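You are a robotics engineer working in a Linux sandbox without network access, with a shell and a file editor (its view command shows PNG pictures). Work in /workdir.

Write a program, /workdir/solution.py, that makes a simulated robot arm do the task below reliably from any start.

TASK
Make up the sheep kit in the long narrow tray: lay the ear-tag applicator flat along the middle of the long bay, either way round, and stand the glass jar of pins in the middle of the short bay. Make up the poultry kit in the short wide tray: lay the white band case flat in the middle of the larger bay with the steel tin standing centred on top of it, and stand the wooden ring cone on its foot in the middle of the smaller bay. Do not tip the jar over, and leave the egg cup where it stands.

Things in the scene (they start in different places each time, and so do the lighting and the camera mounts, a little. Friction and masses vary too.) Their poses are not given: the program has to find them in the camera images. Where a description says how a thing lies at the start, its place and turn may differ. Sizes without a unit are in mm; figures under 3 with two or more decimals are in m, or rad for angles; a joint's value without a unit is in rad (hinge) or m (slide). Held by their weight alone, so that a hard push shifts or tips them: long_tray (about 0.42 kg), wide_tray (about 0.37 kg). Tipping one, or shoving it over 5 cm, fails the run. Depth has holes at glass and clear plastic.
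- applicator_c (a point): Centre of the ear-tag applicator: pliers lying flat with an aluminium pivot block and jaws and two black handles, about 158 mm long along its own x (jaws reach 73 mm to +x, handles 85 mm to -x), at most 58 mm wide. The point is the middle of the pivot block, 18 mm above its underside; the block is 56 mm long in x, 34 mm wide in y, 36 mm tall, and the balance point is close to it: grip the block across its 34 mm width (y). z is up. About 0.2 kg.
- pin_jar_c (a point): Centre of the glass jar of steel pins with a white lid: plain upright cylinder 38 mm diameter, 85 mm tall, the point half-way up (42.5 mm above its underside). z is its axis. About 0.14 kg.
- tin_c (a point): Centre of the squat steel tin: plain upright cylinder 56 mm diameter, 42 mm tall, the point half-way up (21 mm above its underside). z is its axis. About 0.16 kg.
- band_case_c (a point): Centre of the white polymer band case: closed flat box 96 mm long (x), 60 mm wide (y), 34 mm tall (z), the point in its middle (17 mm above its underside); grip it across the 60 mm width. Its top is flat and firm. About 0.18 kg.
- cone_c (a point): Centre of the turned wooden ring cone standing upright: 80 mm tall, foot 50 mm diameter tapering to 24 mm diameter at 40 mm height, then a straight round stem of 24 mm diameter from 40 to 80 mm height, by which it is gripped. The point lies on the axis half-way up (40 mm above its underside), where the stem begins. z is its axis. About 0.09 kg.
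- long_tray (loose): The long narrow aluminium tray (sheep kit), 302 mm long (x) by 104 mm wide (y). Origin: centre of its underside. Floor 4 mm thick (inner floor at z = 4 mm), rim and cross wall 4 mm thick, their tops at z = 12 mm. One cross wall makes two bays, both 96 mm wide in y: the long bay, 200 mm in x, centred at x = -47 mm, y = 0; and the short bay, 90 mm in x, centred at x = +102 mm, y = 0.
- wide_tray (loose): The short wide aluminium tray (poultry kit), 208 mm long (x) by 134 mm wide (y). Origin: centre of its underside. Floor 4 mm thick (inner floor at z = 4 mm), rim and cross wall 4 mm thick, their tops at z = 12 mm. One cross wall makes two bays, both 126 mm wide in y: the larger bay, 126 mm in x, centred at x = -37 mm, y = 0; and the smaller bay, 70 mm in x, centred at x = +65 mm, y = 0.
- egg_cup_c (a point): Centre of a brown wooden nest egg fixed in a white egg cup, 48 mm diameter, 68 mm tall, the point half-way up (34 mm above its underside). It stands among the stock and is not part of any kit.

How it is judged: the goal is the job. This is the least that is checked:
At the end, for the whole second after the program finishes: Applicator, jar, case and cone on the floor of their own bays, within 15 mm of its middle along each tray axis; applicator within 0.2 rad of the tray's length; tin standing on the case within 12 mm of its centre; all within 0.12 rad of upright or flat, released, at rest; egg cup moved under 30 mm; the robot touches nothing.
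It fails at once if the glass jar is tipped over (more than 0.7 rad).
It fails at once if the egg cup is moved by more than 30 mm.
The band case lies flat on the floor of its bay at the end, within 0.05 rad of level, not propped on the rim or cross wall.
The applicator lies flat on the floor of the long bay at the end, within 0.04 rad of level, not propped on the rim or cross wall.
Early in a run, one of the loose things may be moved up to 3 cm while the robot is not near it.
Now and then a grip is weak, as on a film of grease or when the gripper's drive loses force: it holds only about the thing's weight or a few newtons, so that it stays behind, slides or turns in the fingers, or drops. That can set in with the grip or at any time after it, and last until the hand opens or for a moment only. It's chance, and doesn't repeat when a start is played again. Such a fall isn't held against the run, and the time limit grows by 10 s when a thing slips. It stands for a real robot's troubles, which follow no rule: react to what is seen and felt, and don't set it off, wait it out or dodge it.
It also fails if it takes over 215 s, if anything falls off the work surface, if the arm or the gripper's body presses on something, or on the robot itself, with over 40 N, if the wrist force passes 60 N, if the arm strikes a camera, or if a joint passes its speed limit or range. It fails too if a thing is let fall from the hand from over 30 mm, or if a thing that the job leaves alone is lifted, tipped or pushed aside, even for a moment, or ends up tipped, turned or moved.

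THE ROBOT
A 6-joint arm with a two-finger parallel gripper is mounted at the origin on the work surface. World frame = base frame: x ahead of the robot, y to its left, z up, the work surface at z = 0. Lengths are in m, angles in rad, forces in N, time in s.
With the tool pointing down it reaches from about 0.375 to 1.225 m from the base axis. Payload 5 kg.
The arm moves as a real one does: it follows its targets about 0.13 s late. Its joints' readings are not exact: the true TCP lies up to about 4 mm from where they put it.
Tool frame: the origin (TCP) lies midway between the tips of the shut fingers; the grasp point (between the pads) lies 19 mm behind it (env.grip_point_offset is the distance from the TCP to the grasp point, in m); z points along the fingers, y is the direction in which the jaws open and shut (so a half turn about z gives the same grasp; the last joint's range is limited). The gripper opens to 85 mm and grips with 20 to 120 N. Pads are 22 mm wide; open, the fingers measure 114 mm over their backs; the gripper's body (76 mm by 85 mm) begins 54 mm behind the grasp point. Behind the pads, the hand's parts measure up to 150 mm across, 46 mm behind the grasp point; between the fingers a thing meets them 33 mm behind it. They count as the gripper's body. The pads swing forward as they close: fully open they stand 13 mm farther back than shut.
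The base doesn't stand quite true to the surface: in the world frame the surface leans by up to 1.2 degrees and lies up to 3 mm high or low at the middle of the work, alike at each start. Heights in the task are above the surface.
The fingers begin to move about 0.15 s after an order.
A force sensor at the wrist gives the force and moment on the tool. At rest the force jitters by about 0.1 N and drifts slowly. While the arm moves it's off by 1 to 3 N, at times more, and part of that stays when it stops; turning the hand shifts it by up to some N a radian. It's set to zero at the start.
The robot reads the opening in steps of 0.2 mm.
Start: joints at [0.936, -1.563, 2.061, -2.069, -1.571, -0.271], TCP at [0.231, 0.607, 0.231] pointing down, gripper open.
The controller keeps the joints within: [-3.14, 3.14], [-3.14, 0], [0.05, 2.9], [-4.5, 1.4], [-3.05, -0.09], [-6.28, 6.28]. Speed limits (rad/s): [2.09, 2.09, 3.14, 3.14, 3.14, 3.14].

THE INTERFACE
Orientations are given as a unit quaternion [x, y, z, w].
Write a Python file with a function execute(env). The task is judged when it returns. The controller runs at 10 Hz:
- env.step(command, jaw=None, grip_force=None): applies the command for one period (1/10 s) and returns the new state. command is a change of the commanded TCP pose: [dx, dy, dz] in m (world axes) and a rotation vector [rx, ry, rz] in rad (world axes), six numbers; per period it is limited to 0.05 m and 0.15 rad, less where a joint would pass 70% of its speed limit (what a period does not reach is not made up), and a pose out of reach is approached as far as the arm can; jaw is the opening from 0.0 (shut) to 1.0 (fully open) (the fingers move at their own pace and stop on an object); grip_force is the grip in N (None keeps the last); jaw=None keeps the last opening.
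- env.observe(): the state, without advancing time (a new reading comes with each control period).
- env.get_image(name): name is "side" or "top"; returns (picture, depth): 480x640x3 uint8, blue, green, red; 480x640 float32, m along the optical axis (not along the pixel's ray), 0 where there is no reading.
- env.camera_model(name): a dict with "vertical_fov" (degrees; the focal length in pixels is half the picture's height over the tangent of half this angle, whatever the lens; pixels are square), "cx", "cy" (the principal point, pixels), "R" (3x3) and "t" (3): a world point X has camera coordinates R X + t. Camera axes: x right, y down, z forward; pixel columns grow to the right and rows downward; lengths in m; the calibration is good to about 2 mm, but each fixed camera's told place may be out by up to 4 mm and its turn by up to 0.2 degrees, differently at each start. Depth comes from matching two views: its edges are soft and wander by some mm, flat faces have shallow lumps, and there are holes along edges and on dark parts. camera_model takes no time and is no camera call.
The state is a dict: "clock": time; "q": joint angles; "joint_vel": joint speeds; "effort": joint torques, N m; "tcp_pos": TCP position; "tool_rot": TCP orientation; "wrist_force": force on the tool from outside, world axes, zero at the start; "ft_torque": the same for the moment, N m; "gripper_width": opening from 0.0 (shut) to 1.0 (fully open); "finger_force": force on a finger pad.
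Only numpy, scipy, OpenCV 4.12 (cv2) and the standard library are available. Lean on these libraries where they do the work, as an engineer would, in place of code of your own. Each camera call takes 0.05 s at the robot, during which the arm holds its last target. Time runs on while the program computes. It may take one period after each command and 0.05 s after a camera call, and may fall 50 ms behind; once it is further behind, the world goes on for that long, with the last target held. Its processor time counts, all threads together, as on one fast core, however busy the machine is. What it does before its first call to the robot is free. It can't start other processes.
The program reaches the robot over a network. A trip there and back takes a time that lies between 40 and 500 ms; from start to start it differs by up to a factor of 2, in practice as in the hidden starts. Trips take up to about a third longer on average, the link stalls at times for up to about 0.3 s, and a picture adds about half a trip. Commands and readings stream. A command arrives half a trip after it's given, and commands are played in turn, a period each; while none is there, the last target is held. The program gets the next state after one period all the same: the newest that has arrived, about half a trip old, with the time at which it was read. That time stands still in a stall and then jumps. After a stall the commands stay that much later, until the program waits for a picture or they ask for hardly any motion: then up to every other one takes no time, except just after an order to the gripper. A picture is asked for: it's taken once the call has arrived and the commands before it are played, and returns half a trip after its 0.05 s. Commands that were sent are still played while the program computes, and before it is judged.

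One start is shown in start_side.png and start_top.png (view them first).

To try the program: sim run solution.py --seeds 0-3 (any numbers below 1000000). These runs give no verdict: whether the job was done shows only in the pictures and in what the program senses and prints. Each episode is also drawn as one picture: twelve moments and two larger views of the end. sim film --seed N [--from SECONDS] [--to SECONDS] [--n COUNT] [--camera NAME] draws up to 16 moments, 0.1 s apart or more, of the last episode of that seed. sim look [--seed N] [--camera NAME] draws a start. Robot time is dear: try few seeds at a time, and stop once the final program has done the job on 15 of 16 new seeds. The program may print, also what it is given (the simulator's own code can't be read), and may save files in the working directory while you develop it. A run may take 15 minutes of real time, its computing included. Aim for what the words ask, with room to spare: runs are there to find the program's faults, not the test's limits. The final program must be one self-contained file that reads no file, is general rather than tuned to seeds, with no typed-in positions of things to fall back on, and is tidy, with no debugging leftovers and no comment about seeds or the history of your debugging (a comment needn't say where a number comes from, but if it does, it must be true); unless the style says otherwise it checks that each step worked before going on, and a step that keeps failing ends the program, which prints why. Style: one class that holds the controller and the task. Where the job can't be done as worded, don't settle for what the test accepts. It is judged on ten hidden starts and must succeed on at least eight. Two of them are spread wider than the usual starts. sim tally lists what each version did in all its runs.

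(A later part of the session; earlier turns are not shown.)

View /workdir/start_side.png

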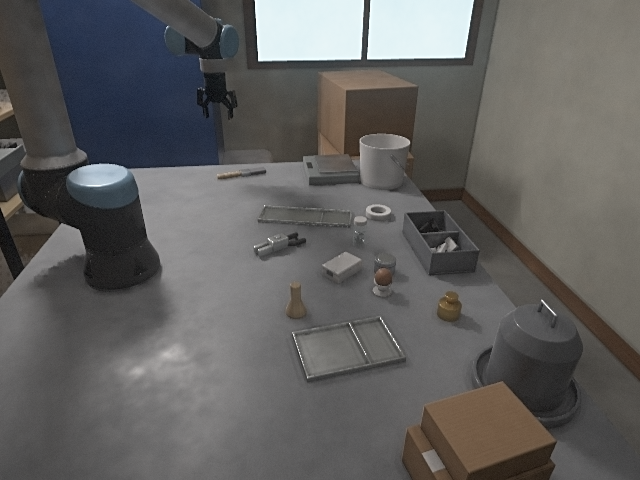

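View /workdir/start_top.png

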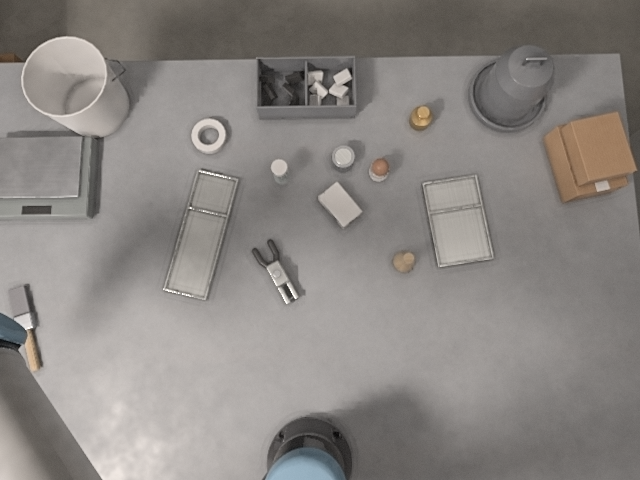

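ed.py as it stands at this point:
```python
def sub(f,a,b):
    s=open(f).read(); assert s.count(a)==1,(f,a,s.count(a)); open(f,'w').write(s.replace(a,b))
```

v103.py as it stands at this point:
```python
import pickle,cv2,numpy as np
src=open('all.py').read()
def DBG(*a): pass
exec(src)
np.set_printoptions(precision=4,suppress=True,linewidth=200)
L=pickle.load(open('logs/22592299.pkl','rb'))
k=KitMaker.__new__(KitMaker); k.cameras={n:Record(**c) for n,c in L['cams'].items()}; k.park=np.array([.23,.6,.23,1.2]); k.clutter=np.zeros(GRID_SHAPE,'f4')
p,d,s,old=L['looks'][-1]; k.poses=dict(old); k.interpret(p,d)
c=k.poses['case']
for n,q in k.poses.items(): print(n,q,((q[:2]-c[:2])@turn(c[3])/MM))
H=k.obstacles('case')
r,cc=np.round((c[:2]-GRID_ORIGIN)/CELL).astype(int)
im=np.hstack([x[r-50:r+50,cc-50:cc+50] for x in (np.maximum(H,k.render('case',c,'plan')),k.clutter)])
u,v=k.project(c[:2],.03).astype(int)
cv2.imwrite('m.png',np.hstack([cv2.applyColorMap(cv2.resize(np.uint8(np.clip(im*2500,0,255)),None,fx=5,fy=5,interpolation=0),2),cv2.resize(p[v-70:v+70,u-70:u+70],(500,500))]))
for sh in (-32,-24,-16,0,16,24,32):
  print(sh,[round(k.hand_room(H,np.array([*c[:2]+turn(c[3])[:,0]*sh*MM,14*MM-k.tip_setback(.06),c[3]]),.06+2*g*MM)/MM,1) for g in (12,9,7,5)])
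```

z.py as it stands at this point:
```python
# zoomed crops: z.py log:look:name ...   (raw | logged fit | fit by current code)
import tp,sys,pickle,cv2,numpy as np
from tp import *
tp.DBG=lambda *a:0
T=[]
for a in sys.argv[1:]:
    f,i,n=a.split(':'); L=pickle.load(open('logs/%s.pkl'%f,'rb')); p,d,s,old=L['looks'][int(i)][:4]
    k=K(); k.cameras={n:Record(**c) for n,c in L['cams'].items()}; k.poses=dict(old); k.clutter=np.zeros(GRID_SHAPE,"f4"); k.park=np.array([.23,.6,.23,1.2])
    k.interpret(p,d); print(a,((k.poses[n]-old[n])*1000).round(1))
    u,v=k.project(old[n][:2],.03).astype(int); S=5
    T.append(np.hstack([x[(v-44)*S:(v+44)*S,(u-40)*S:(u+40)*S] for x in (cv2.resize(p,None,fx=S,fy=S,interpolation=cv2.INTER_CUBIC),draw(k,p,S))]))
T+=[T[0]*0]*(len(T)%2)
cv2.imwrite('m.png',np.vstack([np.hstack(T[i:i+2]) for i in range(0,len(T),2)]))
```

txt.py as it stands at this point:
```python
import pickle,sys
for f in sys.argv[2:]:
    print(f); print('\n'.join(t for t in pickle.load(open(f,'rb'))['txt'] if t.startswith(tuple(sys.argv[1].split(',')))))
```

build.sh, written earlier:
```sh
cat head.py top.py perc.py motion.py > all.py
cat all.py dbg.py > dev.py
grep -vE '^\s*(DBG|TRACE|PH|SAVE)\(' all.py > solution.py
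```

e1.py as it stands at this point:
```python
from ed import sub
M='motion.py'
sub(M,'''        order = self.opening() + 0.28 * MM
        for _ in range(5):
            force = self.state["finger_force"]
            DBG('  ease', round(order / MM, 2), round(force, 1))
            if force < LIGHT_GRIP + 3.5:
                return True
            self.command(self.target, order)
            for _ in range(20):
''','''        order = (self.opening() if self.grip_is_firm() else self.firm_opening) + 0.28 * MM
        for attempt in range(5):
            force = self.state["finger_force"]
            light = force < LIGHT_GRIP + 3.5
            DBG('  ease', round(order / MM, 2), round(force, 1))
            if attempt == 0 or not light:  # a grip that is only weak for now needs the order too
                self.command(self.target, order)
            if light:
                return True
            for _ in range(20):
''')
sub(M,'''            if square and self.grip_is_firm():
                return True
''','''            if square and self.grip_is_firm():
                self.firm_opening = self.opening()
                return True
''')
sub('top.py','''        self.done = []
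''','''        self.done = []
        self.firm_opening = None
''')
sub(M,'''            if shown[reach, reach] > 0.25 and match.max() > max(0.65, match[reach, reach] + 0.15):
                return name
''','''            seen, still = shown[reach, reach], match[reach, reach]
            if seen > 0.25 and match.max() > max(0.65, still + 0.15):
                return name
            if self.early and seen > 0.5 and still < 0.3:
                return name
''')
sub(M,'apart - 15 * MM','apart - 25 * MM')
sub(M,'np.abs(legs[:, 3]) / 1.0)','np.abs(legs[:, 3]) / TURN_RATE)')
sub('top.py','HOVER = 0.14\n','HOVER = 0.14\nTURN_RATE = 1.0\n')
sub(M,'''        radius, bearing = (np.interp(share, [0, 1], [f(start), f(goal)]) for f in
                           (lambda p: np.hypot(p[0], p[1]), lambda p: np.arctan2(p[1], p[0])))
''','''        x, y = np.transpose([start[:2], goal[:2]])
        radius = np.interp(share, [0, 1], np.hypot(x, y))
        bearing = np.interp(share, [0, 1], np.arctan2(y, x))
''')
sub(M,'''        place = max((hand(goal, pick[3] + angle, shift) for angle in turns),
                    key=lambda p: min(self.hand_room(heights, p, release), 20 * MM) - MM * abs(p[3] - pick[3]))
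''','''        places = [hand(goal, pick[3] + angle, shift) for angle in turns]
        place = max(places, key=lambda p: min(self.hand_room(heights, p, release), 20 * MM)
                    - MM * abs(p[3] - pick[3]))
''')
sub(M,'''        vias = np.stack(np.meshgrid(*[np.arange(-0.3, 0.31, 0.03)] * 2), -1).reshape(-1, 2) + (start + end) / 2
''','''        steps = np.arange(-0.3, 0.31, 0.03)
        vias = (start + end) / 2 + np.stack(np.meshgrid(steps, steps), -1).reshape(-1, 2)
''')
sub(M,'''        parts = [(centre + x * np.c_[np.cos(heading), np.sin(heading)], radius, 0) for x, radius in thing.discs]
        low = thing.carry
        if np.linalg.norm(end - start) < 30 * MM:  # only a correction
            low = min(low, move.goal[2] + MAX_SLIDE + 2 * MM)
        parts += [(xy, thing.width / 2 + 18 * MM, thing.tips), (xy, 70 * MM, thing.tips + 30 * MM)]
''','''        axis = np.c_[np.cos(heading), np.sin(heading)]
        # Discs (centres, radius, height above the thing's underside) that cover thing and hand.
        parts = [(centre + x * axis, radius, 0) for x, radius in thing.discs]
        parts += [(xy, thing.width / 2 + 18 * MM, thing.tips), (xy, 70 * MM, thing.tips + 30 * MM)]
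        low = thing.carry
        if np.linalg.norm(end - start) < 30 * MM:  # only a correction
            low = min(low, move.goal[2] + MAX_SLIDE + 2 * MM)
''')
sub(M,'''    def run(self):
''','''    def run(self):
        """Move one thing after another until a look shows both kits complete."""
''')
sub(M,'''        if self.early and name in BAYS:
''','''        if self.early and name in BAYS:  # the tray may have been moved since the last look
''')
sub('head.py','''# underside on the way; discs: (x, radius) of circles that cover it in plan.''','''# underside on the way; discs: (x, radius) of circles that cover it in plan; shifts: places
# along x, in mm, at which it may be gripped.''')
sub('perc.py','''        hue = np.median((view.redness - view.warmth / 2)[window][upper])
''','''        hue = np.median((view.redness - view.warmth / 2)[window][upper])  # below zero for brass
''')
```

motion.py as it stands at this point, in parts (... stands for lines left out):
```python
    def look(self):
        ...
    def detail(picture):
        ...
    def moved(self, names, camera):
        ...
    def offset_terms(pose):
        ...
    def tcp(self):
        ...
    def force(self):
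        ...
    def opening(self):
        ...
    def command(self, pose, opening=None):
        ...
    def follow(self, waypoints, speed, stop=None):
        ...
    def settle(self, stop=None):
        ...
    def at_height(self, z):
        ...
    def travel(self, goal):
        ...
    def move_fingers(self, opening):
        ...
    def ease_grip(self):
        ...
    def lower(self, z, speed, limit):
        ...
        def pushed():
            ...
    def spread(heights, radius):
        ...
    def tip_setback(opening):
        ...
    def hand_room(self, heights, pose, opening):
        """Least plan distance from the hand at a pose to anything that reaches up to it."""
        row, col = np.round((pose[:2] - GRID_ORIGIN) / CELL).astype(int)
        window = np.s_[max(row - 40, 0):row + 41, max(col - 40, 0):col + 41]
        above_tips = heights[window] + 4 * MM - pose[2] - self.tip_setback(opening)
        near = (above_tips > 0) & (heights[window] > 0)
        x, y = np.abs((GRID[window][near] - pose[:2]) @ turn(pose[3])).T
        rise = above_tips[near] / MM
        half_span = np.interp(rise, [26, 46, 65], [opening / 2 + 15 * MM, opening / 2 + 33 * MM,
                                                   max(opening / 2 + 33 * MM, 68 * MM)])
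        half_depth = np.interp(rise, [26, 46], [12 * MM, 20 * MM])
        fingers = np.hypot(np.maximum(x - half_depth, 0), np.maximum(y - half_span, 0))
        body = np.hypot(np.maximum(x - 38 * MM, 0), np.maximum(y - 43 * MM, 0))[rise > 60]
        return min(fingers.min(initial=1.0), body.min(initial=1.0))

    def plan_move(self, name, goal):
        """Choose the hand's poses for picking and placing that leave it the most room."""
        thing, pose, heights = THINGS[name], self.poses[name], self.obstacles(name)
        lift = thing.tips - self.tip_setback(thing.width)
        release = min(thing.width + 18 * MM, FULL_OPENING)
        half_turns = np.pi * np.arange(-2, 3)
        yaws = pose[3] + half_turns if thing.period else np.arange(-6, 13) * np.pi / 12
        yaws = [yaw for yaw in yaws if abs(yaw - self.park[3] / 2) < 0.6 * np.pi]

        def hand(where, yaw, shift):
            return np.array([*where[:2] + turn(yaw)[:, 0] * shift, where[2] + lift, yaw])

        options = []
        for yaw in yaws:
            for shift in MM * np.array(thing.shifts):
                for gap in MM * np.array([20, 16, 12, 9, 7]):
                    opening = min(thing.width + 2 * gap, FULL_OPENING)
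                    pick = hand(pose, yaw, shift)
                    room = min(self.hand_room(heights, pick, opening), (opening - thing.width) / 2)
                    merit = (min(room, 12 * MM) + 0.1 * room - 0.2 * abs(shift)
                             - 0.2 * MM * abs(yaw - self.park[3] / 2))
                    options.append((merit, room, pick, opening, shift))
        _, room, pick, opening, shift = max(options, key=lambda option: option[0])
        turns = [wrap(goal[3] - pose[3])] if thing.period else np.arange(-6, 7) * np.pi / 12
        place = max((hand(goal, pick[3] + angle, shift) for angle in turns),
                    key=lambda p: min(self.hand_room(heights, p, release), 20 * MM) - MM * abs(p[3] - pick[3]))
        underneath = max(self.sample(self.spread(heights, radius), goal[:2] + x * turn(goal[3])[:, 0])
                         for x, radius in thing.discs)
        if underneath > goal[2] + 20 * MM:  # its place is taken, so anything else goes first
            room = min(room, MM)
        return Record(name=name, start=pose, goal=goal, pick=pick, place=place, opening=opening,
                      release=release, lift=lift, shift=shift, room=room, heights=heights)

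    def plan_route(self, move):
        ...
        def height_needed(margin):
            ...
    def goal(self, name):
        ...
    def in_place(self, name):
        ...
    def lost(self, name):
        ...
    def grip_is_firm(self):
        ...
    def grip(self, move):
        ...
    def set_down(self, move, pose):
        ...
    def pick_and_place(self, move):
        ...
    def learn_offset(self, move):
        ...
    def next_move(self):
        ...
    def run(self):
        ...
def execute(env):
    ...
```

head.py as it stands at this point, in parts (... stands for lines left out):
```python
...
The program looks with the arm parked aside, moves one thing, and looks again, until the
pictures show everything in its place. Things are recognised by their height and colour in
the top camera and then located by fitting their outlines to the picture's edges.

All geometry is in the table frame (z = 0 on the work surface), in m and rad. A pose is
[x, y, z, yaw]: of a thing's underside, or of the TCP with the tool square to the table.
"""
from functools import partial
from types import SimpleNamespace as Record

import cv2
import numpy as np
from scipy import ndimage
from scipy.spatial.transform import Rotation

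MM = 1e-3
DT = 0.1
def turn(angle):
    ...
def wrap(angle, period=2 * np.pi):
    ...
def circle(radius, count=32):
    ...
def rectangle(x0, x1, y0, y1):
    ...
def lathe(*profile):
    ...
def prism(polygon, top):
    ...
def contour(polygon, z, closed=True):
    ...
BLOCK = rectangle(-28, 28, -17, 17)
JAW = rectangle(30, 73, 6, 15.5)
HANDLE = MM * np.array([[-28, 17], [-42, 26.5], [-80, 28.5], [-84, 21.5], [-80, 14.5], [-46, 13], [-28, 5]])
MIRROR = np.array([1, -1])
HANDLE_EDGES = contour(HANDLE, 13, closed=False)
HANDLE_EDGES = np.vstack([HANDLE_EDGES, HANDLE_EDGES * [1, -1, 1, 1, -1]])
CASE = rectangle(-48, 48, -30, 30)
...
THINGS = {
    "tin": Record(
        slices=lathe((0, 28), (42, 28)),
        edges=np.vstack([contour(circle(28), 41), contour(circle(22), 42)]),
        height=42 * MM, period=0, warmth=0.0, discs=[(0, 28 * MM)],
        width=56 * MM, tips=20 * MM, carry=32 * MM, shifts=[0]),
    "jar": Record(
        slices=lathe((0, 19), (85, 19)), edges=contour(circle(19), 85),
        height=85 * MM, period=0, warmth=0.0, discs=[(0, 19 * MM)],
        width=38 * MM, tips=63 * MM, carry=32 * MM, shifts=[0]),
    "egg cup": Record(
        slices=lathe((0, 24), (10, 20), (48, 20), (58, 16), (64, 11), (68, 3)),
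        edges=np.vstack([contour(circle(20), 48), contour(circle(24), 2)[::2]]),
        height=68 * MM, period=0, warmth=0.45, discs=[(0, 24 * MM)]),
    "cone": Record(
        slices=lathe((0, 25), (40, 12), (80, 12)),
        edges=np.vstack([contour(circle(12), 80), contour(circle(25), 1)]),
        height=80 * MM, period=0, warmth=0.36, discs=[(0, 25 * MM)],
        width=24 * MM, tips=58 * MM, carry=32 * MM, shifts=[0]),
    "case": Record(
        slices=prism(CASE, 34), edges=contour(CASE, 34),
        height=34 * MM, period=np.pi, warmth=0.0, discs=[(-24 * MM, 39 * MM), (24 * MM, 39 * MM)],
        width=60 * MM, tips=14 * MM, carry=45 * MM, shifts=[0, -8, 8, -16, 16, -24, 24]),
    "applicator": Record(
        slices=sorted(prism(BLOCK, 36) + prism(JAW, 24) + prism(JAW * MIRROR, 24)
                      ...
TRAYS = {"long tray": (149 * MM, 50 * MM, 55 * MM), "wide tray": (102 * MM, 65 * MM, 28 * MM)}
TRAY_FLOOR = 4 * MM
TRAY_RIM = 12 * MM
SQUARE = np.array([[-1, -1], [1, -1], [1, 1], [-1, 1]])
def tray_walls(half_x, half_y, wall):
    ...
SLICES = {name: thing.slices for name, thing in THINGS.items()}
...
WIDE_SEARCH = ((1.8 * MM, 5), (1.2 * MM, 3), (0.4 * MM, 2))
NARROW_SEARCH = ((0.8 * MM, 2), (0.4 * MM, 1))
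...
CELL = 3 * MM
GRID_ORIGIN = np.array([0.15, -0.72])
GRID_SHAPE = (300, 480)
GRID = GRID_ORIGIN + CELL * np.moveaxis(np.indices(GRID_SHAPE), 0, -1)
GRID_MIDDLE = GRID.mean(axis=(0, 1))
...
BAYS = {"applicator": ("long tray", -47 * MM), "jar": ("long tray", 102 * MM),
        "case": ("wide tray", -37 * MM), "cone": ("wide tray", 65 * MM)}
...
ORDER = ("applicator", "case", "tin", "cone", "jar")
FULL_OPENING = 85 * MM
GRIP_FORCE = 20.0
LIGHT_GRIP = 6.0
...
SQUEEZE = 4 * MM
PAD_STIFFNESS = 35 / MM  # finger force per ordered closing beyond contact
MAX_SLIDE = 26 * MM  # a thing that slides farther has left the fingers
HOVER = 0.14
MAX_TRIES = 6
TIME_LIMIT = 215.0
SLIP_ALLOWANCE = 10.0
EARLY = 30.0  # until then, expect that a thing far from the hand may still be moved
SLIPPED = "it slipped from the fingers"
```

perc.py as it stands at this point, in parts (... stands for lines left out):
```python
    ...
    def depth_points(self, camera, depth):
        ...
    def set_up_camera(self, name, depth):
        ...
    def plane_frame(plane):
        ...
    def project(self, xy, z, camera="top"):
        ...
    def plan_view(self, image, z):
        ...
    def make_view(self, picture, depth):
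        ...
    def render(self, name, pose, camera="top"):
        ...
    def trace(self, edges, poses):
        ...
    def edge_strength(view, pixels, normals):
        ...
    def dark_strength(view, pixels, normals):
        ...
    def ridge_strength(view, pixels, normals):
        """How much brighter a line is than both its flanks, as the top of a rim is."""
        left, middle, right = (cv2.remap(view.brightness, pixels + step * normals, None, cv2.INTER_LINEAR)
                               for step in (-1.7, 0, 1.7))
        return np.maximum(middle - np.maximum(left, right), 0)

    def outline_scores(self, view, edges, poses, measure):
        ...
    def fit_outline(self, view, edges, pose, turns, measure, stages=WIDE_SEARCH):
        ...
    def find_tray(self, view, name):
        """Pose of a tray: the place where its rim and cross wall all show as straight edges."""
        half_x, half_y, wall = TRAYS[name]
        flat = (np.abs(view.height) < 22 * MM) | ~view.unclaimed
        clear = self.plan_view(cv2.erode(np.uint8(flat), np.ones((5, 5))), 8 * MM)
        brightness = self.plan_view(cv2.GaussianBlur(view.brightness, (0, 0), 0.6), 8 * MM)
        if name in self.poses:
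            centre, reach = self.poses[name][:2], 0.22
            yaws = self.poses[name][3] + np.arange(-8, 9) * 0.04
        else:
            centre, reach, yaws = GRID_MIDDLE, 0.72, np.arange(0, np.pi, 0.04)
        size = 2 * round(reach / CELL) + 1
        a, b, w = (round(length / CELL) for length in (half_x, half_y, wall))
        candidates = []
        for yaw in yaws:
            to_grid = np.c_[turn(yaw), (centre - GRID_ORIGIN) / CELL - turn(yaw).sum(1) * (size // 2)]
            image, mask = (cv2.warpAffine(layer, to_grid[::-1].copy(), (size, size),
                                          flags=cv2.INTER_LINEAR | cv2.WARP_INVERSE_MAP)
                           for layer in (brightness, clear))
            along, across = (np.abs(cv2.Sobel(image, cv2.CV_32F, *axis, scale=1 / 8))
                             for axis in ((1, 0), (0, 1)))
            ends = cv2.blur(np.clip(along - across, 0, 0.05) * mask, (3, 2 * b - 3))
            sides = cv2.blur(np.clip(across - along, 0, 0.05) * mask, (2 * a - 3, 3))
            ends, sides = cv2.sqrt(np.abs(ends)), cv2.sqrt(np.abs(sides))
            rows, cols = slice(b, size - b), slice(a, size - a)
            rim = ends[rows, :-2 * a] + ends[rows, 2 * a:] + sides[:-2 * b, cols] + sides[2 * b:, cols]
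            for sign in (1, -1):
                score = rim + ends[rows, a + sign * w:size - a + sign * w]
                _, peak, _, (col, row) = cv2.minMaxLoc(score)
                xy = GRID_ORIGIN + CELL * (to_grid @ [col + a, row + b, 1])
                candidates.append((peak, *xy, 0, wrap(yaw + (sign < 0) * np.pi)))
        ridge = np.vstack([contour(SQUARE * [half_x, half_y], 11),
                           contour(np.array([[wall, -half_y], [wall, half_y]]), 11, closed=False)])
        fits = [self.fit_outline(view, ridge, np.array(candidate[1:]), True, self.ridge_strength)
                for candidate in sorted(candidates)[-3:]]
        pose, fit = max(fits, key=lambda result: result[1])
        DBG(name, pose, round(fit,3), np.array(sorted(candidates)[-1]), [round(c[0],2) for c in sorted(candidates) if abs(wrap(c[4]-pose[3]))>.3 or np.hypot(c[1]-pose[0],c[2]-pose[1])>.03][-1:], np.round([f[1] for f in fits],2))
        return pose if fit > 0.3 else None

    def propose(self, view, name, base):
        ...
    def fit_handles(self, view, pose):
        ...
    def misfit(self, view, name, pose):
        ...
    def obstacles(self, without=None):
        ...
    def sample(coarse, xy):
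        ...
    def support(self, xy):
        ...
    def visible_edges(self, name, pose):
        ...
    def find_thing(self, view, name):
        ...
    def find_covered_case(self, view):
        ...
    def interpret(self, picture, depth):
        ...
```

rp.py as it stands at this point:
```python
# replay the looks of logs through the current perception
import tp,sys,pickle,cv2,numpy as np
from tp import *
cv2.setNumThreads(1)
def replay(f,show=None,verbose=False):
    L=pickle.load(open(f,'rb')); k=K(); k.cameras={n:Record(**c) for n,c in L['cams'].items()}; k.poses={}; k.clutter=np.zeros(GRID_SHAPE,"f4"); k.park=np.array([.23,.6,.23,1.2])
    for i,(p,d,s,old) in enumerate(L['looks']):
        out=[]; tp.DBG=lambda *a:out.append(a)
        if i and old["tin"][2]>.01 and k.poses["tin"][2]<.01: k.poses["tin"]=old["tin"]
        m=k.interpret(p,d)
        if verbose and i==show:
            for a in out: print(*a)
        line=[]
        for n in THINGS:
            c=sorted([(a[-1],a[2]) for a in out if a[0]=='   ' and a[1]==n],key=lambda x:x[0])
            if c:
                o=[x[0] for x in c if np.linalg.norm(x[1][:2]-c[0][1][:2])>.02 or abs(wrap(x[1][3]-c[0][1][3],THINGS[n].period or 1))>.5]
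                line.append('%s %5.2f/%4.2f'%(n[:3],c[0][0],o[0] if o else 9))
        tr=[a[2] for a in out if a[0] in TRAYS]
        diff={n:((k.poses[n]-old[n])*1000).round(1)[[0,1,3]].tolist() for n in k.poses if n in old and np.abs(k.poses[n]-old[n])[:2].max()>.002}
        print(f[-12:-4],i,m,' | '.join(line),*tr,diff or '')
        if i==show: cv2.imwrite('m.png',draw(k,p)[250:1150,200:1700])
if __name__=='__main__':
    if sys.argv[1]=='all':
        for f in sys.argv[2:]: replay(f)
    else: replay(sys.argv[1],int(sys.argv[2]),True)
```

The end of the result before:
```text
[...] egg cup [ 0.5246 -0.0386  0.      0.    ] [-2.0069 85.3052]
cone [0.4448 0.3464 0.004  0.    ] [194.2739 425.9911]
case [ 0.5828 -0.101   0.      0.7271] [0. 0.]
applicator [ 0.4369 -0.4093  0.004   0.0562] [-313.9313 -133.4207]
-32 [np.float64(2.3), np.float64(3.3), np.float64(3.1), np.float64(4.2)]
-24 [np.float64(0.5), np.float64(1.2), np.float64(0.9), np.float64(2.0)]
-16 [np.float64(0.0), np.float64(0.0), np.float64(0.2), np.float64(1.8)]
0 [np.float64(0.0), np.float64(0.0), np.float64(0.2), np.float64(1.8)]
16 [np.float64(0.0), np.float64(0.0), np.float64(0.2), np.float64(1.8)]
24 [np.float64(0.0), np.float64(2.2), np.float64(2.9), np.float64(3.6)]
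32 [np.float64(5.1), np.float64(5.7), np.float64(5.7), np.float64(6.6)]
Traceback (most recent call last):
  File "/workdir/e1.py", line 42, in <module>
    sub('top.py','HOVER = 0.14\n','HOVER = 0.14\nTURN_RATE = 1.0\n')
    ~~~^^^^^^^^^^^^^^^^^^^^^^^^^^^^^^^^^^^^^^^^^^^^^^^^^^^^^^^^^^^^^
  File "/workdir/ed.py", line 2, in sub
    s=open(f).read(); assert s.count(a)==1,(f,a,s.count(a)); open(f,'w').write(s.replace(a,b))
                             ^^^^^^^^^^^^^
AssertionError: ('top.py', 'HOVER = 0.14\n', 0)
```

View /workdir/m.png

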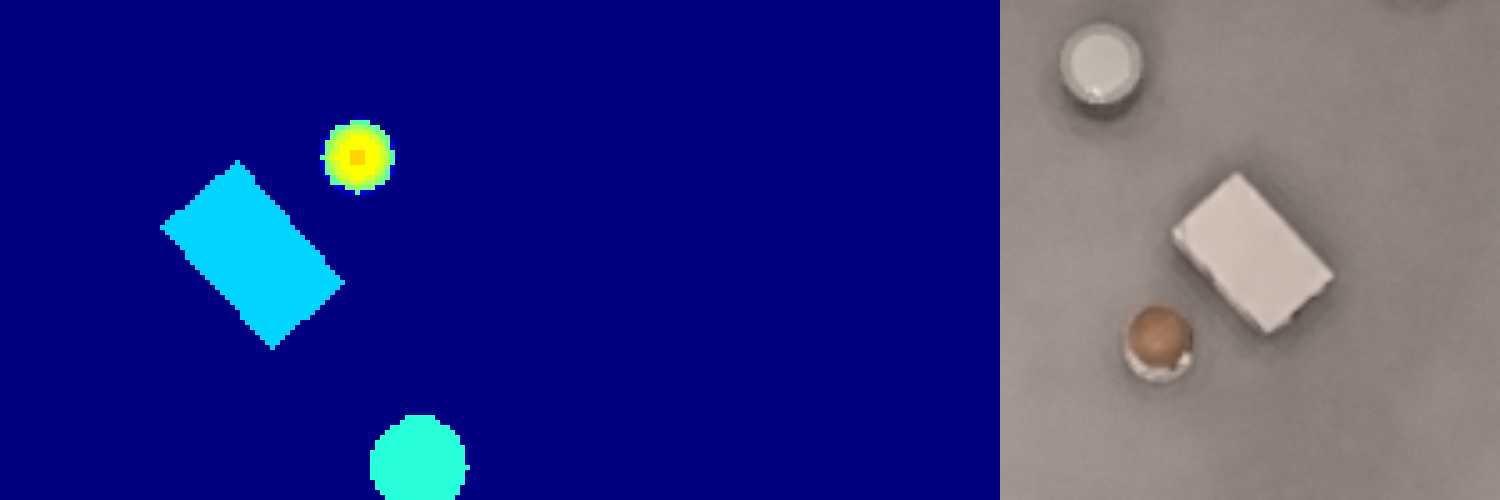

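```bash
cd /workdir && python3 - <<'EOF'
s=open('e1.py').read()
i=s.index("sub('top.py','HOVER")
open('e2.py','w').write("from ed import sub\nM='motion.py'\n"+s[i:].replace("sub('top.py','HOVER","sub('head.py','HOVER"))
EOF
grep -n "HOVER\|^class\|MAX_TRIES" head.py top.py; python3 e2.py
```

```text
head.py:148:HOVER = 0.14
head.py:149:MAX_TRIES = 6
top.py:3:class KitMaker:
```

```bash
cd /workdir && cat > e3.py <<'EOF'
from ed import sub
M='motion.py'
sub(M,'''        half_span = np.interp(rise, [26, 46, 65],''','''        half_span = np.interp(rise, [26, 50, 65],''')
sub(M,'''        lift = thing.tips - self.tip_setback(thing.width)
        release = min(thing.width + 18 * MM, FULL_OPENING)
''','''        release = min(thing.width + 18 * MM, FULL_OPENING)
''')
sub(M,'''        def hand(where, yaw, shift):
            return np.array([*where[:2] + turn(yaw)[:, 0] * shift, where[2] + lift, yaw])

        options = []
        for yaw in yaws:
            for shift in MM * np.array(thing.shifts):
                for gap in MM * np.array([20, 16, 12, 9, 7]):
                    opening = min(thing.width + 2 * gap, FULL_OPENING)
                    pick = hand(pose, yaw, shift)
                    room = min(self.hand_room(heights, pick, opening), (opening - thing.width) / 2)
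                    merit = (min(room, 12 * MM) + 0.1 * room - 0.2 * abs(shift)
                             - 0.2 * MM * abs(yaw - self.park[3] / 2))
                    options.append((merit, room, pick, opening, shift))
        _, room, pick, opening, shift = max(options, key=lambda option: option[0])
''','''        def hand(where, yaw, shift, lift):
            return np.array([*where[:2] + turn(yaw)[:, 0] * shift, where[2] + lift, yaw])

        options = []
        for yaw, shift, higher, gap in product(yaws, MM * np.array(thing.shifts), (0, 7 * MM),
                                               MM * np.array([20, 16, 12, 9, 7])):
            opening = min(thing.width + 2 * gap, FULL_OPENING)
            lift = thing.tips + higher - self.tip_setback(thing.width)
            pick = hand(pose, yaw, shift, lift)
            room = min(self.hand_room(heights, pick, opening), (opening - thing.width) / 2)
            merit = (min(room, 12 * MM) + 0.1 * room - 0.15 * abs(shift) - 0.4 * higher
                     - 0.2 * MM * abs(yaw - self.park[3] / 2))
            options.append((merit, room, pick, opening, shift, lift))
        _, room, pick, opening, shift, lift = max(options, key=lambda option: option[0])
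''')
sub(M,'hand(goal, pick[3] + angle, shift) for','hand(goal, pick[3] + angle, shift, lift) for')
sub('head.py','from functools import partial\n','from functools import partial\nfrom itertools import product\n')
EOF
python3 e3.py; sh build.sh; cat >> v103.py <<'EOF'
for sh in (-32,-24,-16,0,16,24,32):
  print('raised',sh,[float(round(k.hand_room(H,np.array([*c[:2]+turn(c[3])[:,0]*sh*MM,21*MM-k.tip_setback(.06),c[3]]),.06+2*g*MM)/MM,1)) for g in (12,9,7,5)])
import time;t=time.time();m=k.plan_move('case',k.goal('case'));print(time.time()-t,m.room,m.shift,m.lift,m.opening)
EOF
export OPENBLAS_NUM_THREADS=1; python3 v103.py | tail -16; python3 z.py 22583592:0:x 2>/dev/null; python3 - <<'EOF'
import pickle,cv2
L=pickle.load(open('/workdir/logs/22583592.pkl','rb'))
cv2.imwrite('/workdir/m.png',cv2.resize(L['looks'][0][0][100:380,90:560],None,fx=3,fy=3,interpolation=cv2.INTER_CUBIC))
EOF
python3 txt.py "long,wide" logs/*.pkl | cut -c1-170 | head -70
```

View /workdir/m.png

```text
applicator [ 0.4369 -0.4093  0.004   0.0562] [-313.9313 -133.4207]
-32 [np.float64(4.4), np.float64(5.0), np.float64(5.4), np.float64(6.3)]
-24 [np.float64(2.2), np.float64(2.7), np.float64(3.2), np.float64(4.2)]
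-16 [np.float64(1.1), np.float64(2.2), np.float64(3.1), np.float64(4.1)]
0 [np.float64(1.1), np.float64(2.2), np.float64(3.1), np.float64(4.1)]
16 [np.float64(1.3), np.float64(2.2), np.float64(3.1), np.float64(4.1)]
24 [np.float64(2.6), np.float64(3.7), np.float64(4.6), np.float64(5.3)]
32 [np.float64(7.0), np.float64(7.4), np.float64(7.6), np.float64(8.3)]
raised -32 [10.4, 10.9, 11.4, 12.1]
raised -24 [8.1, 8.6, 9.1, 9.9]
raised -16 [6.3, 7.4, 8.3, 9.4]
raised 0 [6.3, 7.4, 8.3, 9.4]
raised 16 [6.6, 7.7, 8.6, 9.5]
raised 24 [8.1, 9.0, 9.9, 10.9]
raised 32 [12.6, 12.6, 12.9, 13.4]
0.019707679748535156 0.007447628538189838 0.0 0.016427640952574804 0.078
logs/22583592.pkl
long tray [0.5497 0.4385 0.     0.0215] 0.677 [0.9665 0.5417 0.4436 0.     0.04  ] [0.8] [0.68 0.68 0.68]
wide tray [ 0.4219 -0.356   0.     -0.2216] 0.265 [ 1.001   0.4205 -0.355   0.     -0.2216] [0.87] [0.26 0.26 0.27]
long tray [0.5499 0.4384 0.     0.0215] 0.673 [0.9864 0.5435 0.4474 0.     0.0215] [0.82] [0.67 0.67 0.67]
wide tray [ 0.4219 -0.356   0.     -0.2216] 0.266 [ 1.0012  0.4205 -0.355   0.     -0.2216] [0.87] [0.26 0.27 0.27]
long tray [0.5499 0.4386 0.     0.0215] 0.675 [0.98   0.5437 0.4472 0.     0.0215] [0.82] [0.67 0.68 0.68]
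wide tray [ 0.4219 -0.356   0.     -0.2216] 0.266 [ 1.0012  0.4205 -0.355   0.     -0.2216] [0.87] [0.26 0.26 0.27]
long tray [0.5499 0.4385 0.     0.0215] 0.677 [0.9872 0.5437 0.4475 0.     0.0215] [0.82] [0.68 0.68 0.68]
wide tray [ 0.4219 -0.356   0.     -0.2216] 0.266 [ 1.0008  0.4205 -0.355   0.     -0.2216] [0.87] [0.27 0.27 0.27]
logs/22592299.pkl
long tray [ 0.482  -0.4128  0.      0.0558] 0.483 [ 0.9753  0.4769 -0.4147  0.      0.04  ] [0.81] [0.48 0.48 0.48]
wide tray [0.3801 0.3371 0.     0.0663] 0.682 [0.9602 0.3823 0.3303 0.     0.08  ] [0.81] [0.68 0.68 0.68]
long tray [ 0.4818 -0.4127  0.      0.0548] 0.486 [ 0.9701  0.4761 -0.4162  0.      0.0558] [0.82] [0.49 0.49 0.48]
wide tray [0.3802 0.337  0.     0.0659] 0.682 [0.9933 0.3865 0.3315 0.     0.0663] [0.82] [0.68 0.68 0.68]
long tray [ 0.4816 -0.413   0.      0.0564] 0.519 [ 0.9489  0.479  -0.4159  0.      0.0548] [0.82] [0.52 0.52 0.52]
wide tray [0.38   0.337  0.     0.0655] 0.681 [0.9931 0.3866 0.3314 0.     0.0659] [0.82] [0.68 0.68 0.68]
long tray [ 0.4819 -0.4128  0.      0.0564] 0.519 [ 0.9555  0.4787 -0.4132  0.      0.0564] [0.82] [0.52 0.52 0.52]
wide tray [0.3801 0.3371 0.     0.0651] 0.685 [0.9805 0.3863 0.3314 0.     0.0655] [0.8] [0.68 0.68 0.68]
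long tray [ 0.4817 -0.4129  0.      0.0553] 0.513 [ 0.9166  0.4878 -0.4124  0.      0.0564] [0.78] [0.51 0.51 0.51]
wide tray [0.3802 0.337  0.     0.0643] 0.683 [0.9886 0.3865 0.3315 0.     0.0651] [0.82] [0.68 0.68 0.68]
logs/22595637.pkl
long tray [ 0.4738  0.406   0.     -0.1284] 0.727 [ 0.9437  0.4809  0.4062  0.     -0.1416] [0.81] [0.73 0.73 0.73]
wide tray [ 0.5473 -0.4201  0.     -0.0655] 0.613 [ 0.9764  0.5433 -0.4099  0.     -0.0616] [0.86] [0.61 0.61 0.61]
long tray [ 0.4736  0.4059  0.     -0.1284] 0.728 [ 0.9541  0.469   0.4157  0.     -0.1284] [0.82] [0.73 0.73 0.73]
wide tray [ 0.5473 -0.4201  0.     -0.0655] 0.614 [ 0.9758  0.5447 -0.4139  0.     -0.0655] [0.85] [0.61 0.61 0.61]
long tray [ 0.4736  0.4058  0.     -0.1268] 0.738 [ 0.9476  0.4689  0.4156  0.     -0.1284] [0.83] [0.74 0.74 0.74]
wide tray [ 0.5473 -0.4199  0.     -0.0663] 0.614 [ 0.9753  0.5447 -0.4139  0.     -0.0655] [0.85] [0.61 0.61 0.61]
long tray [ 0.4738  0.4059  0.     -0.1284] 0.737 [ 0.9467  0.4688  0.4155  0.     -0.1268] [0.83] [0.74 0.74 0.74]
wide tray [ 0.5473 -0.4197  0.     -0.0663] 0.615 [ 0.9818  0.5477 -0.4139  0.     -0.0663] [0.82] [0.61 0.61 0.61]
long tray [ 0.4735  0.4059  0.     -0.1274] 0.737 [ 0.9463  0.469   0.4156  0.     -0.1284] [0.81] [0.74 0.74 0.74]
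wide tray [ 0.5472 -0.4199  0.     -0.0671] 0.632 [ 0.9611  0.5475 -0.4167  0.     -0.0663] [0.82] [0.63 0.63 0.63]
long tray [ 0.4735  0.4059  0.     -0.1284] 0.739 [ 0.9484  0.4717  0.4152  0.     -0.1274] [0.82] [0.74 0.74 0.74]
wide tray [ 0.5474 -0.4201  0.     -0.0671] 0.636 [ 0.9478  0.5474 -0.4169  0.     -0.0671] [0.81] [0.63 0.64 0.64]
long tray [ 0.4738  0.4059  0.     -0.1274] 0.708 [ 0.9444  0.4717  0.4152  0.     -0.1284] [0.8] [0.71 0.71 0.71]
wide tray [ 0.5474 -0.4199  0.     -0.0671] 0.637 [ 0.9526  0.5478 -0.4141  0.     -0.0671] [0.81] [0.64 0.64 0.64]
logs/22599680.pkl
long tray [ 0.3776 -0.2772  0.     -0.2111] 0.581 [ 0.926   0.3845 -0.2823  0.     -0.2216] [0.8] [0.58 0.58 0.58]
wide tray [0.5502 0.3667 0.     0.1678] 0.652 [0.9882 0.5452 0.3667 0.     0.16  ] [0.82] [0.65 0.65 0.65]
long tray [ 0.3777 -0.2772  0.     -0.2095] 0.577 [ 0.9165  0.3863 -0.2794  0.     -0.2511] [0.78] [0.57 0.58 0.58]
wide tray [0.5314 0.3748 0.     0.1671] 0.664 [0.9914 0.5274 0.375  0.     0.1678] [0.83] [0.66 0.66 0.66]
long tray [ 0.3778 -0.2773  0.     -0.2106] 0.614 [ 0.9046  0.3719 -0.276   0.     -0.2095] [0.78] [0.61 0.61 0.61]
wide tray [0.5316 0.3749 0.     0.1663] 0.664 [0.9793 0.5265 0.3679 0.     0.1671] [0.82] [0.66 0.66 0.66]
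long tray [ 0.3775 -0.2774  0.     -0.2117] 0.602 [ 0.9057  0.3865 -0.2796  0.     -0.2506] [0.77] [0.6 0.6 0.6]
wide tray [0.5317 0.3748 0.     0.1663] 0.667 [0.9768 0.5267 0.368  0.     0.1663] [0.82] [0.66 0.66 0.67]
long tray [ 0.3776 -0.2774  0.     -0.21  ] 0.604 [ 0.9039  0.3862 -0.2796  0.     -0.2517] [0.77] [0.6 0.6 0.6]
wide tray [0.5317 0.3748 0.     0.1663] 0.686 [0.9546 0.5317 0.3748 0.     0.1663] [0.8] [0.68 0.68 0.69]
long tray [ 0.3777 -0.2774  0.     -0.2111] 0.602 [ 0.9035  0.3863 -0.2796  0.     -0.25  ] [0.77] [0.6 0.6 0.6]
wide tray [0.5315 0.3747 0.     0.1671] 0.674 [0.9422 0.5326 0.3689 0.     0.1663] [0.79] [0.67 0.67 0.67]
long tray [ 0.3776 -0.2772  0.     -0.21  ] 0.6 [ 0.9033  0.3864 -0.2797  0.     -0.2511] [0.77] [0.6 0.6 0.6]
wide tray [0.5315 0.3747 0.     0.1671] 0.688 [0.9672 0.5315 0.3747 0.     0.1671] [0.79] [0.69 0.69 0.69]
long tray [ 0.3775 -0.2772  0.     -0.21  ] 0.61 [ 0.8921  0.3753 -0.2736  0.     -0.21  ] [0.76] [0.61 0.61 0.61]
wide tray [0.5315 0.3747 0.     0.1671] 0.688 [0.9594 0.5315 0.3747 0.     0.1671] [0.79] [0.69 0.69 0.69]
```

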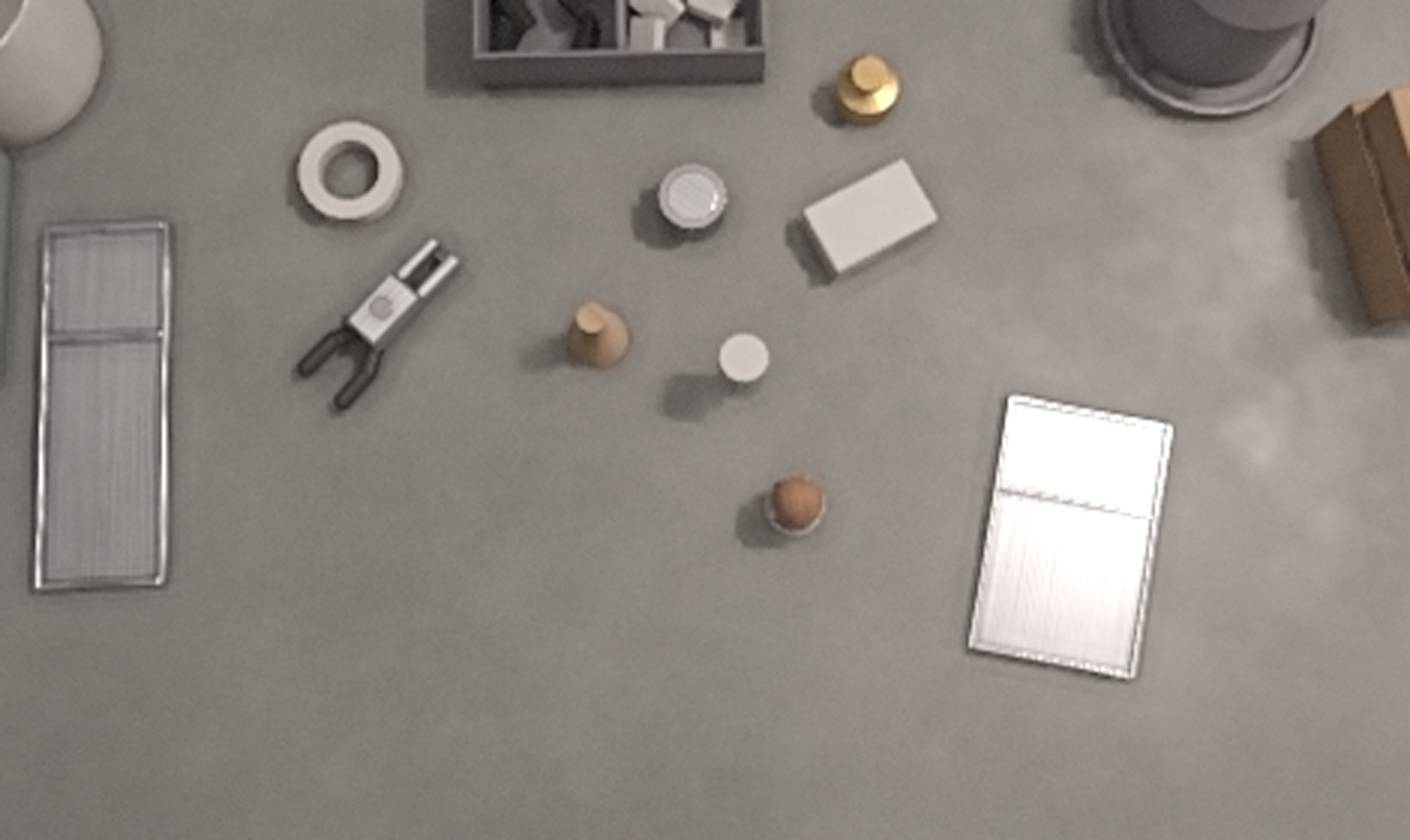

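```bash
cd /workdir && cat > e4.py <<'EOF'
from ed import sub
P='perc.py'
sub(P,'''        """How much brighter a line is than both its flanks, as the top of a rim is."""
''','''        """How much brighter a line is than both its flanks, as the top of a rim is.

        One dark flank counts a little, because glare can turn rim and floor equally white.
        """
''')
sub(P,'''        return np.maximum(middle - np.maximum(left, right), 0)
''','''        return (np.maximum(middle - np.maximum(left, right), 0)
                + 0.05 * np.maximum(middle - np.minimum(left, right), 0))
''')
sub(P,'return pose if fit > 0.3 else None','return pose if fit > 0.2 else None')
EOF
python3 e4.py; sh build.sh; export OPENBLAS_NUM_THREADS=1; sed -i 's/if i and old\["tin"\]\[2\]/if i and "tin" in old and old["tin"][2]/' rp.py; python3 rp.py all logs/*.pkl; python3 rp.py logs/22583592.pkl 0 | grep -v "^     "
```

```bash
cd /workdir && sim run dev.py --seeds 102-103
```

```text
22583592 0 [] tin -0.10/0.47 | jar -0.18/9.00 | egg  0.13/0.44 | con  0.10/9.00 | cas -0.07/0.68 | app -0.10/0.86 0.698 0.382 
22583592 1 [] tin -0.29/0.77 | jar -0.41/9.00 | egg -0.12/0.62 | con -0.13/1.06 | cas -0.33/0.85 | app -0.29/0.74 0.695 0.383 
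22583592 2 [] tin -0.26/0.75 | jar -0.38/9.00 | egg -0.14/0.84 | con -0.03/9.00 | cas -0.34/0.97 | app -0.31/0.77 0.697 0.383 
22583592 3 [] tin -0.29/0.76 | jar -0.40/9.00 | egg -0.17/0.70 | con -0.06/9.00 | cas -0.37/0.99 | app -0.32/0.77 0.698 0.384 
22592299 0 [] tin -0.09/0.33 | jar -0.03/9.00 | egg  0.04/0.66 | con  0.18/9.00 | cas -0.20/0.58 | app -0.16/0.75 0.545 0.705 
22592299 1 [] tin -0.28/0.91 | jar -0.27/9.00 | egg -0.14/0.84 | con -0.10/9.00 | cas -0.38/0.98 | app -0.32/0.80 0.547 0.706 
22592299 2 [] tin -0.21/0.56 | jar -0.16/9.00 | egg -0.16/0.84 | con  0.01/9.00 | cas -0.41/0.47 | app -0.05/0.77 0.575 0.704 
22592299 3 [] tin -0.25/0.77 | jar -0.23/9.00 | egg -0.19/0.93 | con  0.30/9.00 | cas -0.41/0.70 | app -0.29/0.74 0.575 0.707 
22592299 4 [] tin -0.24/0.83 | jar  0.04/9.00 | egg -0.12/0.60 | con  0.08/9.00 | cas -0.45/0.83 | app -0.18/1.07 0.57 0.706 
22595637 0 [] tin  0.01/0.38 | jar -0.20/9.00 | egg -0.01/0.52 | con  0.09/9.00 | cas -0.17/0.63 | app -0.14/0.87 0.746 0.677 
22595637 1 [] tin -0.36/0.66 | jar -0.40/9.00 | egg -0.22/0.84 | con -0.09/9.00 | cas -0.39/0.83 | app -0.36/0.95 0.747 0.678 
22595637 2 [] tin -0.32/0.33 | jar -0.36/9.00 | egg -0.03/0.79 | con -0.13/9.00 | cas -0.34/0.40 | app -0.11/1.04 0.756 0.678 
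22595637 3 [] tin -0.36/0.53 | jar -0.39/9.00 | egg -0.19/0.79 | con -0.18/9.00 | cas -0.08/0.74 | app -0.26/0.73 0.756 0.682 
22595637 4 [] tin -0.09/0.54 | jar -0.34/9.00 | egg -0.13/0.77 | con -0.11/9.00 | cas -0.03/9.00 | app -0.33/0.97 0.755 0.688 
22595637 5 [] tin -0.18/0.64 | jar -0.41/9.00 | egg -0.22/0.88 | con  0.07/9.00 | cas -0.04/9.00 | app -0.33/0.72 0.757 0.692 
22595637 6 [] tin -0.16/0.53 | jar -0.18/9.00 | egg -0.24/0.85 | con -0.09/9.00 | cas -0.03/9.00 | app -0.31/0.88 0.737 0.691 
22599680 0 [] tin  0.09/0.40 | jar -0.13/9.00 | egg  0.22/0.60 | con  0.10/9.00 | cas -0.18/0.64 | app -0.09/0.83 0.614 0.68 
22599680 1 [] tin -0.10/0.82 | jar -0.25/9.00 | egg  0.07/0.82 | con -0.06/9.00 | cas -0.35/0.67 | app -0.27/0.88 0.611 0.69 
22599680 2 [] tin -0.20/0.61 | jar -0.33/9.00 | egg  0.03/0.79 | con -0.02/9.00 | cas -0.35/0.90 | app  0.05/0.95 0.644 0.689 
22599680 3 [] tin -0.16/0.78 | jar -0.35/9.00 | egg -0.01/0.86 | con -0.06/9.00 | cas -0.38/1.04 | app -0.17/0.94 0.633 0.692 
22599680 4 [] tin -0.14/0.53 | jar -0.34/9.00 | egg  0.02/0.74 | con -0.06/9.00 | cas  0.03/0.90 | app -0.22/0.94 0.635 0.709 
22599680 5 [] tin -0.13/0.82 | jar -0.31/9.00 | egg  0.01/0.78 | con  0.02/9.00 | cas -0.03/9.00 | app -0.20/0.89 0.636 0.699 
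22599680 6 [] tin -0.10/0.70 | jar -0.37/9.00 | egg  0.06/0.81 | con  0.16/9.00 | cas -0.03/9.00 | app -0.17/0.96 0.633 0.71 
22599680 7 [] tin -0.04/0.66 | jar  0.09/9.00 | egg  0.02/0.74 | con -0.07/9.00 | cas -0.03/9.00 | app -0.14/1.24 0.639 0.71 
long tray [0.5497 0.4385 0.     0.0215] 0.698 [0.9665 0.5417 0.4436 0.     0.04  ] [0.8] [0.7 0.7 0.7]
wide tray [ 0.4216 -0.3559  0.     -0.2185] 0.382 [ 1.001   0.4205 -0.355   0.     -0.2216] [0.87] [0.38 0.38 0.38]
    tin [ 0.7036 -0.052   0.      0.    ] fit 0.55 cost -0.1
    tin [ 0.7034 -0.221   0.      0.    ] fit 0.24 cost 0.55
    tin [0.6158 0.2034 0.     0.    ] fit 0.43 cost 0.47
    jar [ 0.5596 -0.0896  0.      0.    ] fit 0.69 cost -0.18
    egg cup [ 0.4504 -0.13    0.      0.    ] fit 0.6 cost 0.13
    egg cup [ 0.8054 -0.2     0.      0.    ] fit 0.58 cost 0.44
    egg cup [0.597  0.0302 0.     0.    ] fit 0.43 cost 0.66
    cone [0.596  0.0302 0.     0.    ] fit 0.55 cost 0.1
    case [ 0.6908 -0.1998  0.      2.0504] fit 0.59 cost -0.07
    case [ 0.9142 -0.0224  0.      0.0404] fit 0.51 cost 0.78
    case [ 0.914  -0.0828  0.     -0.0417] fit 0.57 cost 0.68
    applicator [ 0.6156  0.2045  0.     -0.7349] fit 0.67 cost -0.1
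    applicator [ 0.948  -0.1199  0.      4.4432] fit 0.23 cost 0.86
    applicator [0.9086 0.0943 0.     1.2718] fit 0.4 cost 0.98
22583592 0 [] tin -0.10/0.47 | jar -0.18/9.00 | egg  0.13/0.44 | con  0.10/9.00 | cas -0.07/0.68 | app -0.10/0.86 0.698 0.382 
22583592 1 [] tin -0.29/0.77 | jar -0.41/9.00 | egg -0.12/0.62 | con -0.13/1.06 | cas -0.33/0.85 | app -0.29/0.74 0.695 0.383 
22583592 2 [] tin -0.26/0.75 | jar -0.38/9.00 | egg -0.14/0.84 | con -0.03/9.00 | cas -0.34/0.97 | app -0.31/0.77 0.697 0.383 
22583592 3 [] tin -0.29/0.76 | jar -0.40/9.00 | egg -0.17/0.70 | con -0.06/9.00 | cas -0.37/0.99 | app -0.32/0.77 0.698 0.384
```

```text
seed 102: ran (126.94 s, 6.33 s of it while the program computed)
  peaks (forces smoothed over 0.04 s; joint_speed as a share of its limit): {'wrist_N': 7.0, 'joint_speed': 0.51}
  printed:
    t=2.8 look 
    move applicator pick [ 0.6156  0.2047  0.0122 -0.7385] place [0.5059 0.4376 0.0162 0.0212] open 0.07400000000000001 room 0.02 z [0.07 0.07] 0.07
    applicator: the applicator has moved; looking again
    t=12.2 look  MOVED applicator [-21.4  -4.4   0.   -4.3]
    move applicator pick [ 0.5942  0.2002  0.0122 -0.7428] place [0.5059 0.4375 0.0162 0.0212] open 0.07400000000000001 room 0.02 z [0.07 0.07] 0.07
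    applicator: it slipped from the fingers; looking again
    t=25.2 look  MOVED applicator [10.5  9.3  0.  27.1]
    move applicator pick [ 0.6047  0.2095  0.0122 -0.7157] place [0.5059 0.4375 0.0162 0.0223] open 0.07400000000000001 room 0.02 z [0.07 0.07] 0.07
      down 0.0 width 34.0 [ 0.2  0.4 -1.7] 9.5
    t=45.3 look 
      miss [0.7263 6.6517] yaw 0.030873903355816967 offset [ 1.1157 -2.9398 -5.1715 -0.3657]
    move case pick [ 0.6908 -0.1998  0.0094  2.0504] place [ 0.3855 -0.3479  0.0134  2.9239] open 0.085 room 0.0125 z [0.045 0.045] 0.045
      down -0.0 width 59.7 [-0.2 -0.  -1.8] 8.3
    t=65.4 look 
      miss [ 1.4 -1.4] yaw 0.02083333333333348 offset [-0.1391 -2.7497 -5.6078 -1.346 ]
    move tin pick [ 0.7036 -0.052   0.0163  0.5236] place [ 0.3869 -0.3493  0.0543  0.5236] open 0.085 room 0.0145 z [0.032  0.0531] 0.053
      down 0.0 width 55.5 [-0.3  0.2 -1.5] 8.9
    t=86.0 look 
      miss [ 0.8831 -3.7266] yaw 0.0 offset [-2.7068 -1.9297 -7.3516 -1.7045]
    move cone pick [0.596  0.0302 0.0577 0.5236] place [ 0.4855 -0.3699  0.0617  0.5236] open 0.064 room 0.02 z [0.032 0.032] 0.032
      down -0.0 width 23.6 [-1.9  0.8  4. ] 8.4
    t=106.2 look 
      miss [-0.8 -4.6] yaw 0.0 offset [-4.5893 -1.3726 -8.9156 -0.8361]
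    move jar pick [ 0.5598 -0.09    0.0618  0.5236] place [0.6521 0.4408 0.0658 0.5236] open 0.078 room 0.02 z [0.032 0.032] 0.032
      down 0.0 width 37.6 [-0.4  0.3 -1.6] 6.9
    t=125.5 look 
      miss [ 0.1257 -1.0166] yaw 0.0 offset [-4.85   -1.2104 -8.5021 -0.5883]
    Both kits are made up.
    /workdir/logs/22635121.pkl
seed 103: ran (132.93 s, 6.01 s of it while the program computed)
  peaks (forces smoothed over 0.04 s; joint_speed as a share of its limit): {'wrist_N': 21.12, 'joint_speed': 0.44}
  printed:
    t=2.9 look 
    move applicator pick [ 0.5451  0.0651  0.0122 -0.1322] place [ 0.438  -0.4153  0.0162  0.0558] open 0.07400000000000001 room 0.02 z [0.0789 0.07  ] 0.083
    applicator: the tin has moved; looking again
    t=10.9 look  MOVED tin [15.4 20.8  0.   0. ]
    move applicator pick [ 0.5447  0.0651  0.0122 -0.1313] place [ 0.4379 -0.4151  0.0162  0.0548] open 0.07400000000000001 room 0.02 z [0.0789 0.07  ] 0.083
    applicator: it slipped from the fingers; looking again
    t=23.3 look  MOVED applicator [ 2.8 10.6  0.  -0.9]
    move applicator pick [ 0.5475  0.0757  0.0122 -0.1322] place [ 0.4378 -0.4153  0.0162  0.0548] open 0.07400000000000001 room 0.02 z [0.07 0.07] 0.083
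      down 0.0 width 33.8 [-0.2 -1.1  0. ] 0.3
    t=47.0 look 
      miss [-1.4794  5.6677] yaw 0.0023372054455217395 offset [ 0.2697 -3.3265  2.5042  1.7738]
    move cone pick [ 0.4318 -0.2304  0.0577  0.5236] place [0.445  0.3412 0.0617 0.5236] open 0.064 room 0.02 z [0.032 0.032] 0.032
      down -0.0 width 23.4 [ 0.1 -0.1 -1.6] 9.3
    t=66.8 look 
      miss [0.4 5. ] yaw 0.0 offset [ 1.2069 -5.0724 -2.0163  2.4223]
    move jar pick [0.5392 0.259  0.0618 0.5236] place [ 0.5835 -0.4073  0.0658  0.5236] open 0.078 room 0.02 z [0.032 0.032] 0.032
    SETTLE FAIL [ 0.0007 -0.0008  0.0014]
      down 0.0 width 37.5 [-3.1  2.9 19.7] 9.8
    t=91.6 look 
      miss [ 1.6672 -2.7207] yaw 0.0 offset [-0.7397 -5.0159 -3.6478  1.7696]
    move case pick [ 0.5828 -0.1008  0.0164  0.7242] place [0.3431 0.3345 0.0204 0.0667] open 0.078 room 0.0073 z [0.0789 0.045 ] 0.083
      down 0.0 width 59.5 [-0.4 -0.7 -2.5] 6.5
    t=112.4 look 
      miss [-0.6677  2.3105] yaw 0.008333333333333748 offset [-1.712  -5.9169 -4.727   1.6964]
    move tin pick [ 0.7098 -0.0024  0.0163  0.5236] place [0.3424 0.3368 0.0543 0.5236] open 0.085 room 0.0145 z [0.032  0.0531] 0.053
      down 0.0 width 55.5 [ 0.1 -0.3 -2.9] 7.3
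    t=131.4 look 
      miss [2.8 0.4] yaw 0.0 offset [-1.8602 -5.8033 -3.8945  2.4659]
    Both kits are made up.
    /workdir/logs/22634141.pkl
seed 102 drawn, picture: /workdir/pics/film_37_102.png
seed 103 drawn, picture: /workdir/pics/film_37_103.png
2 run
```

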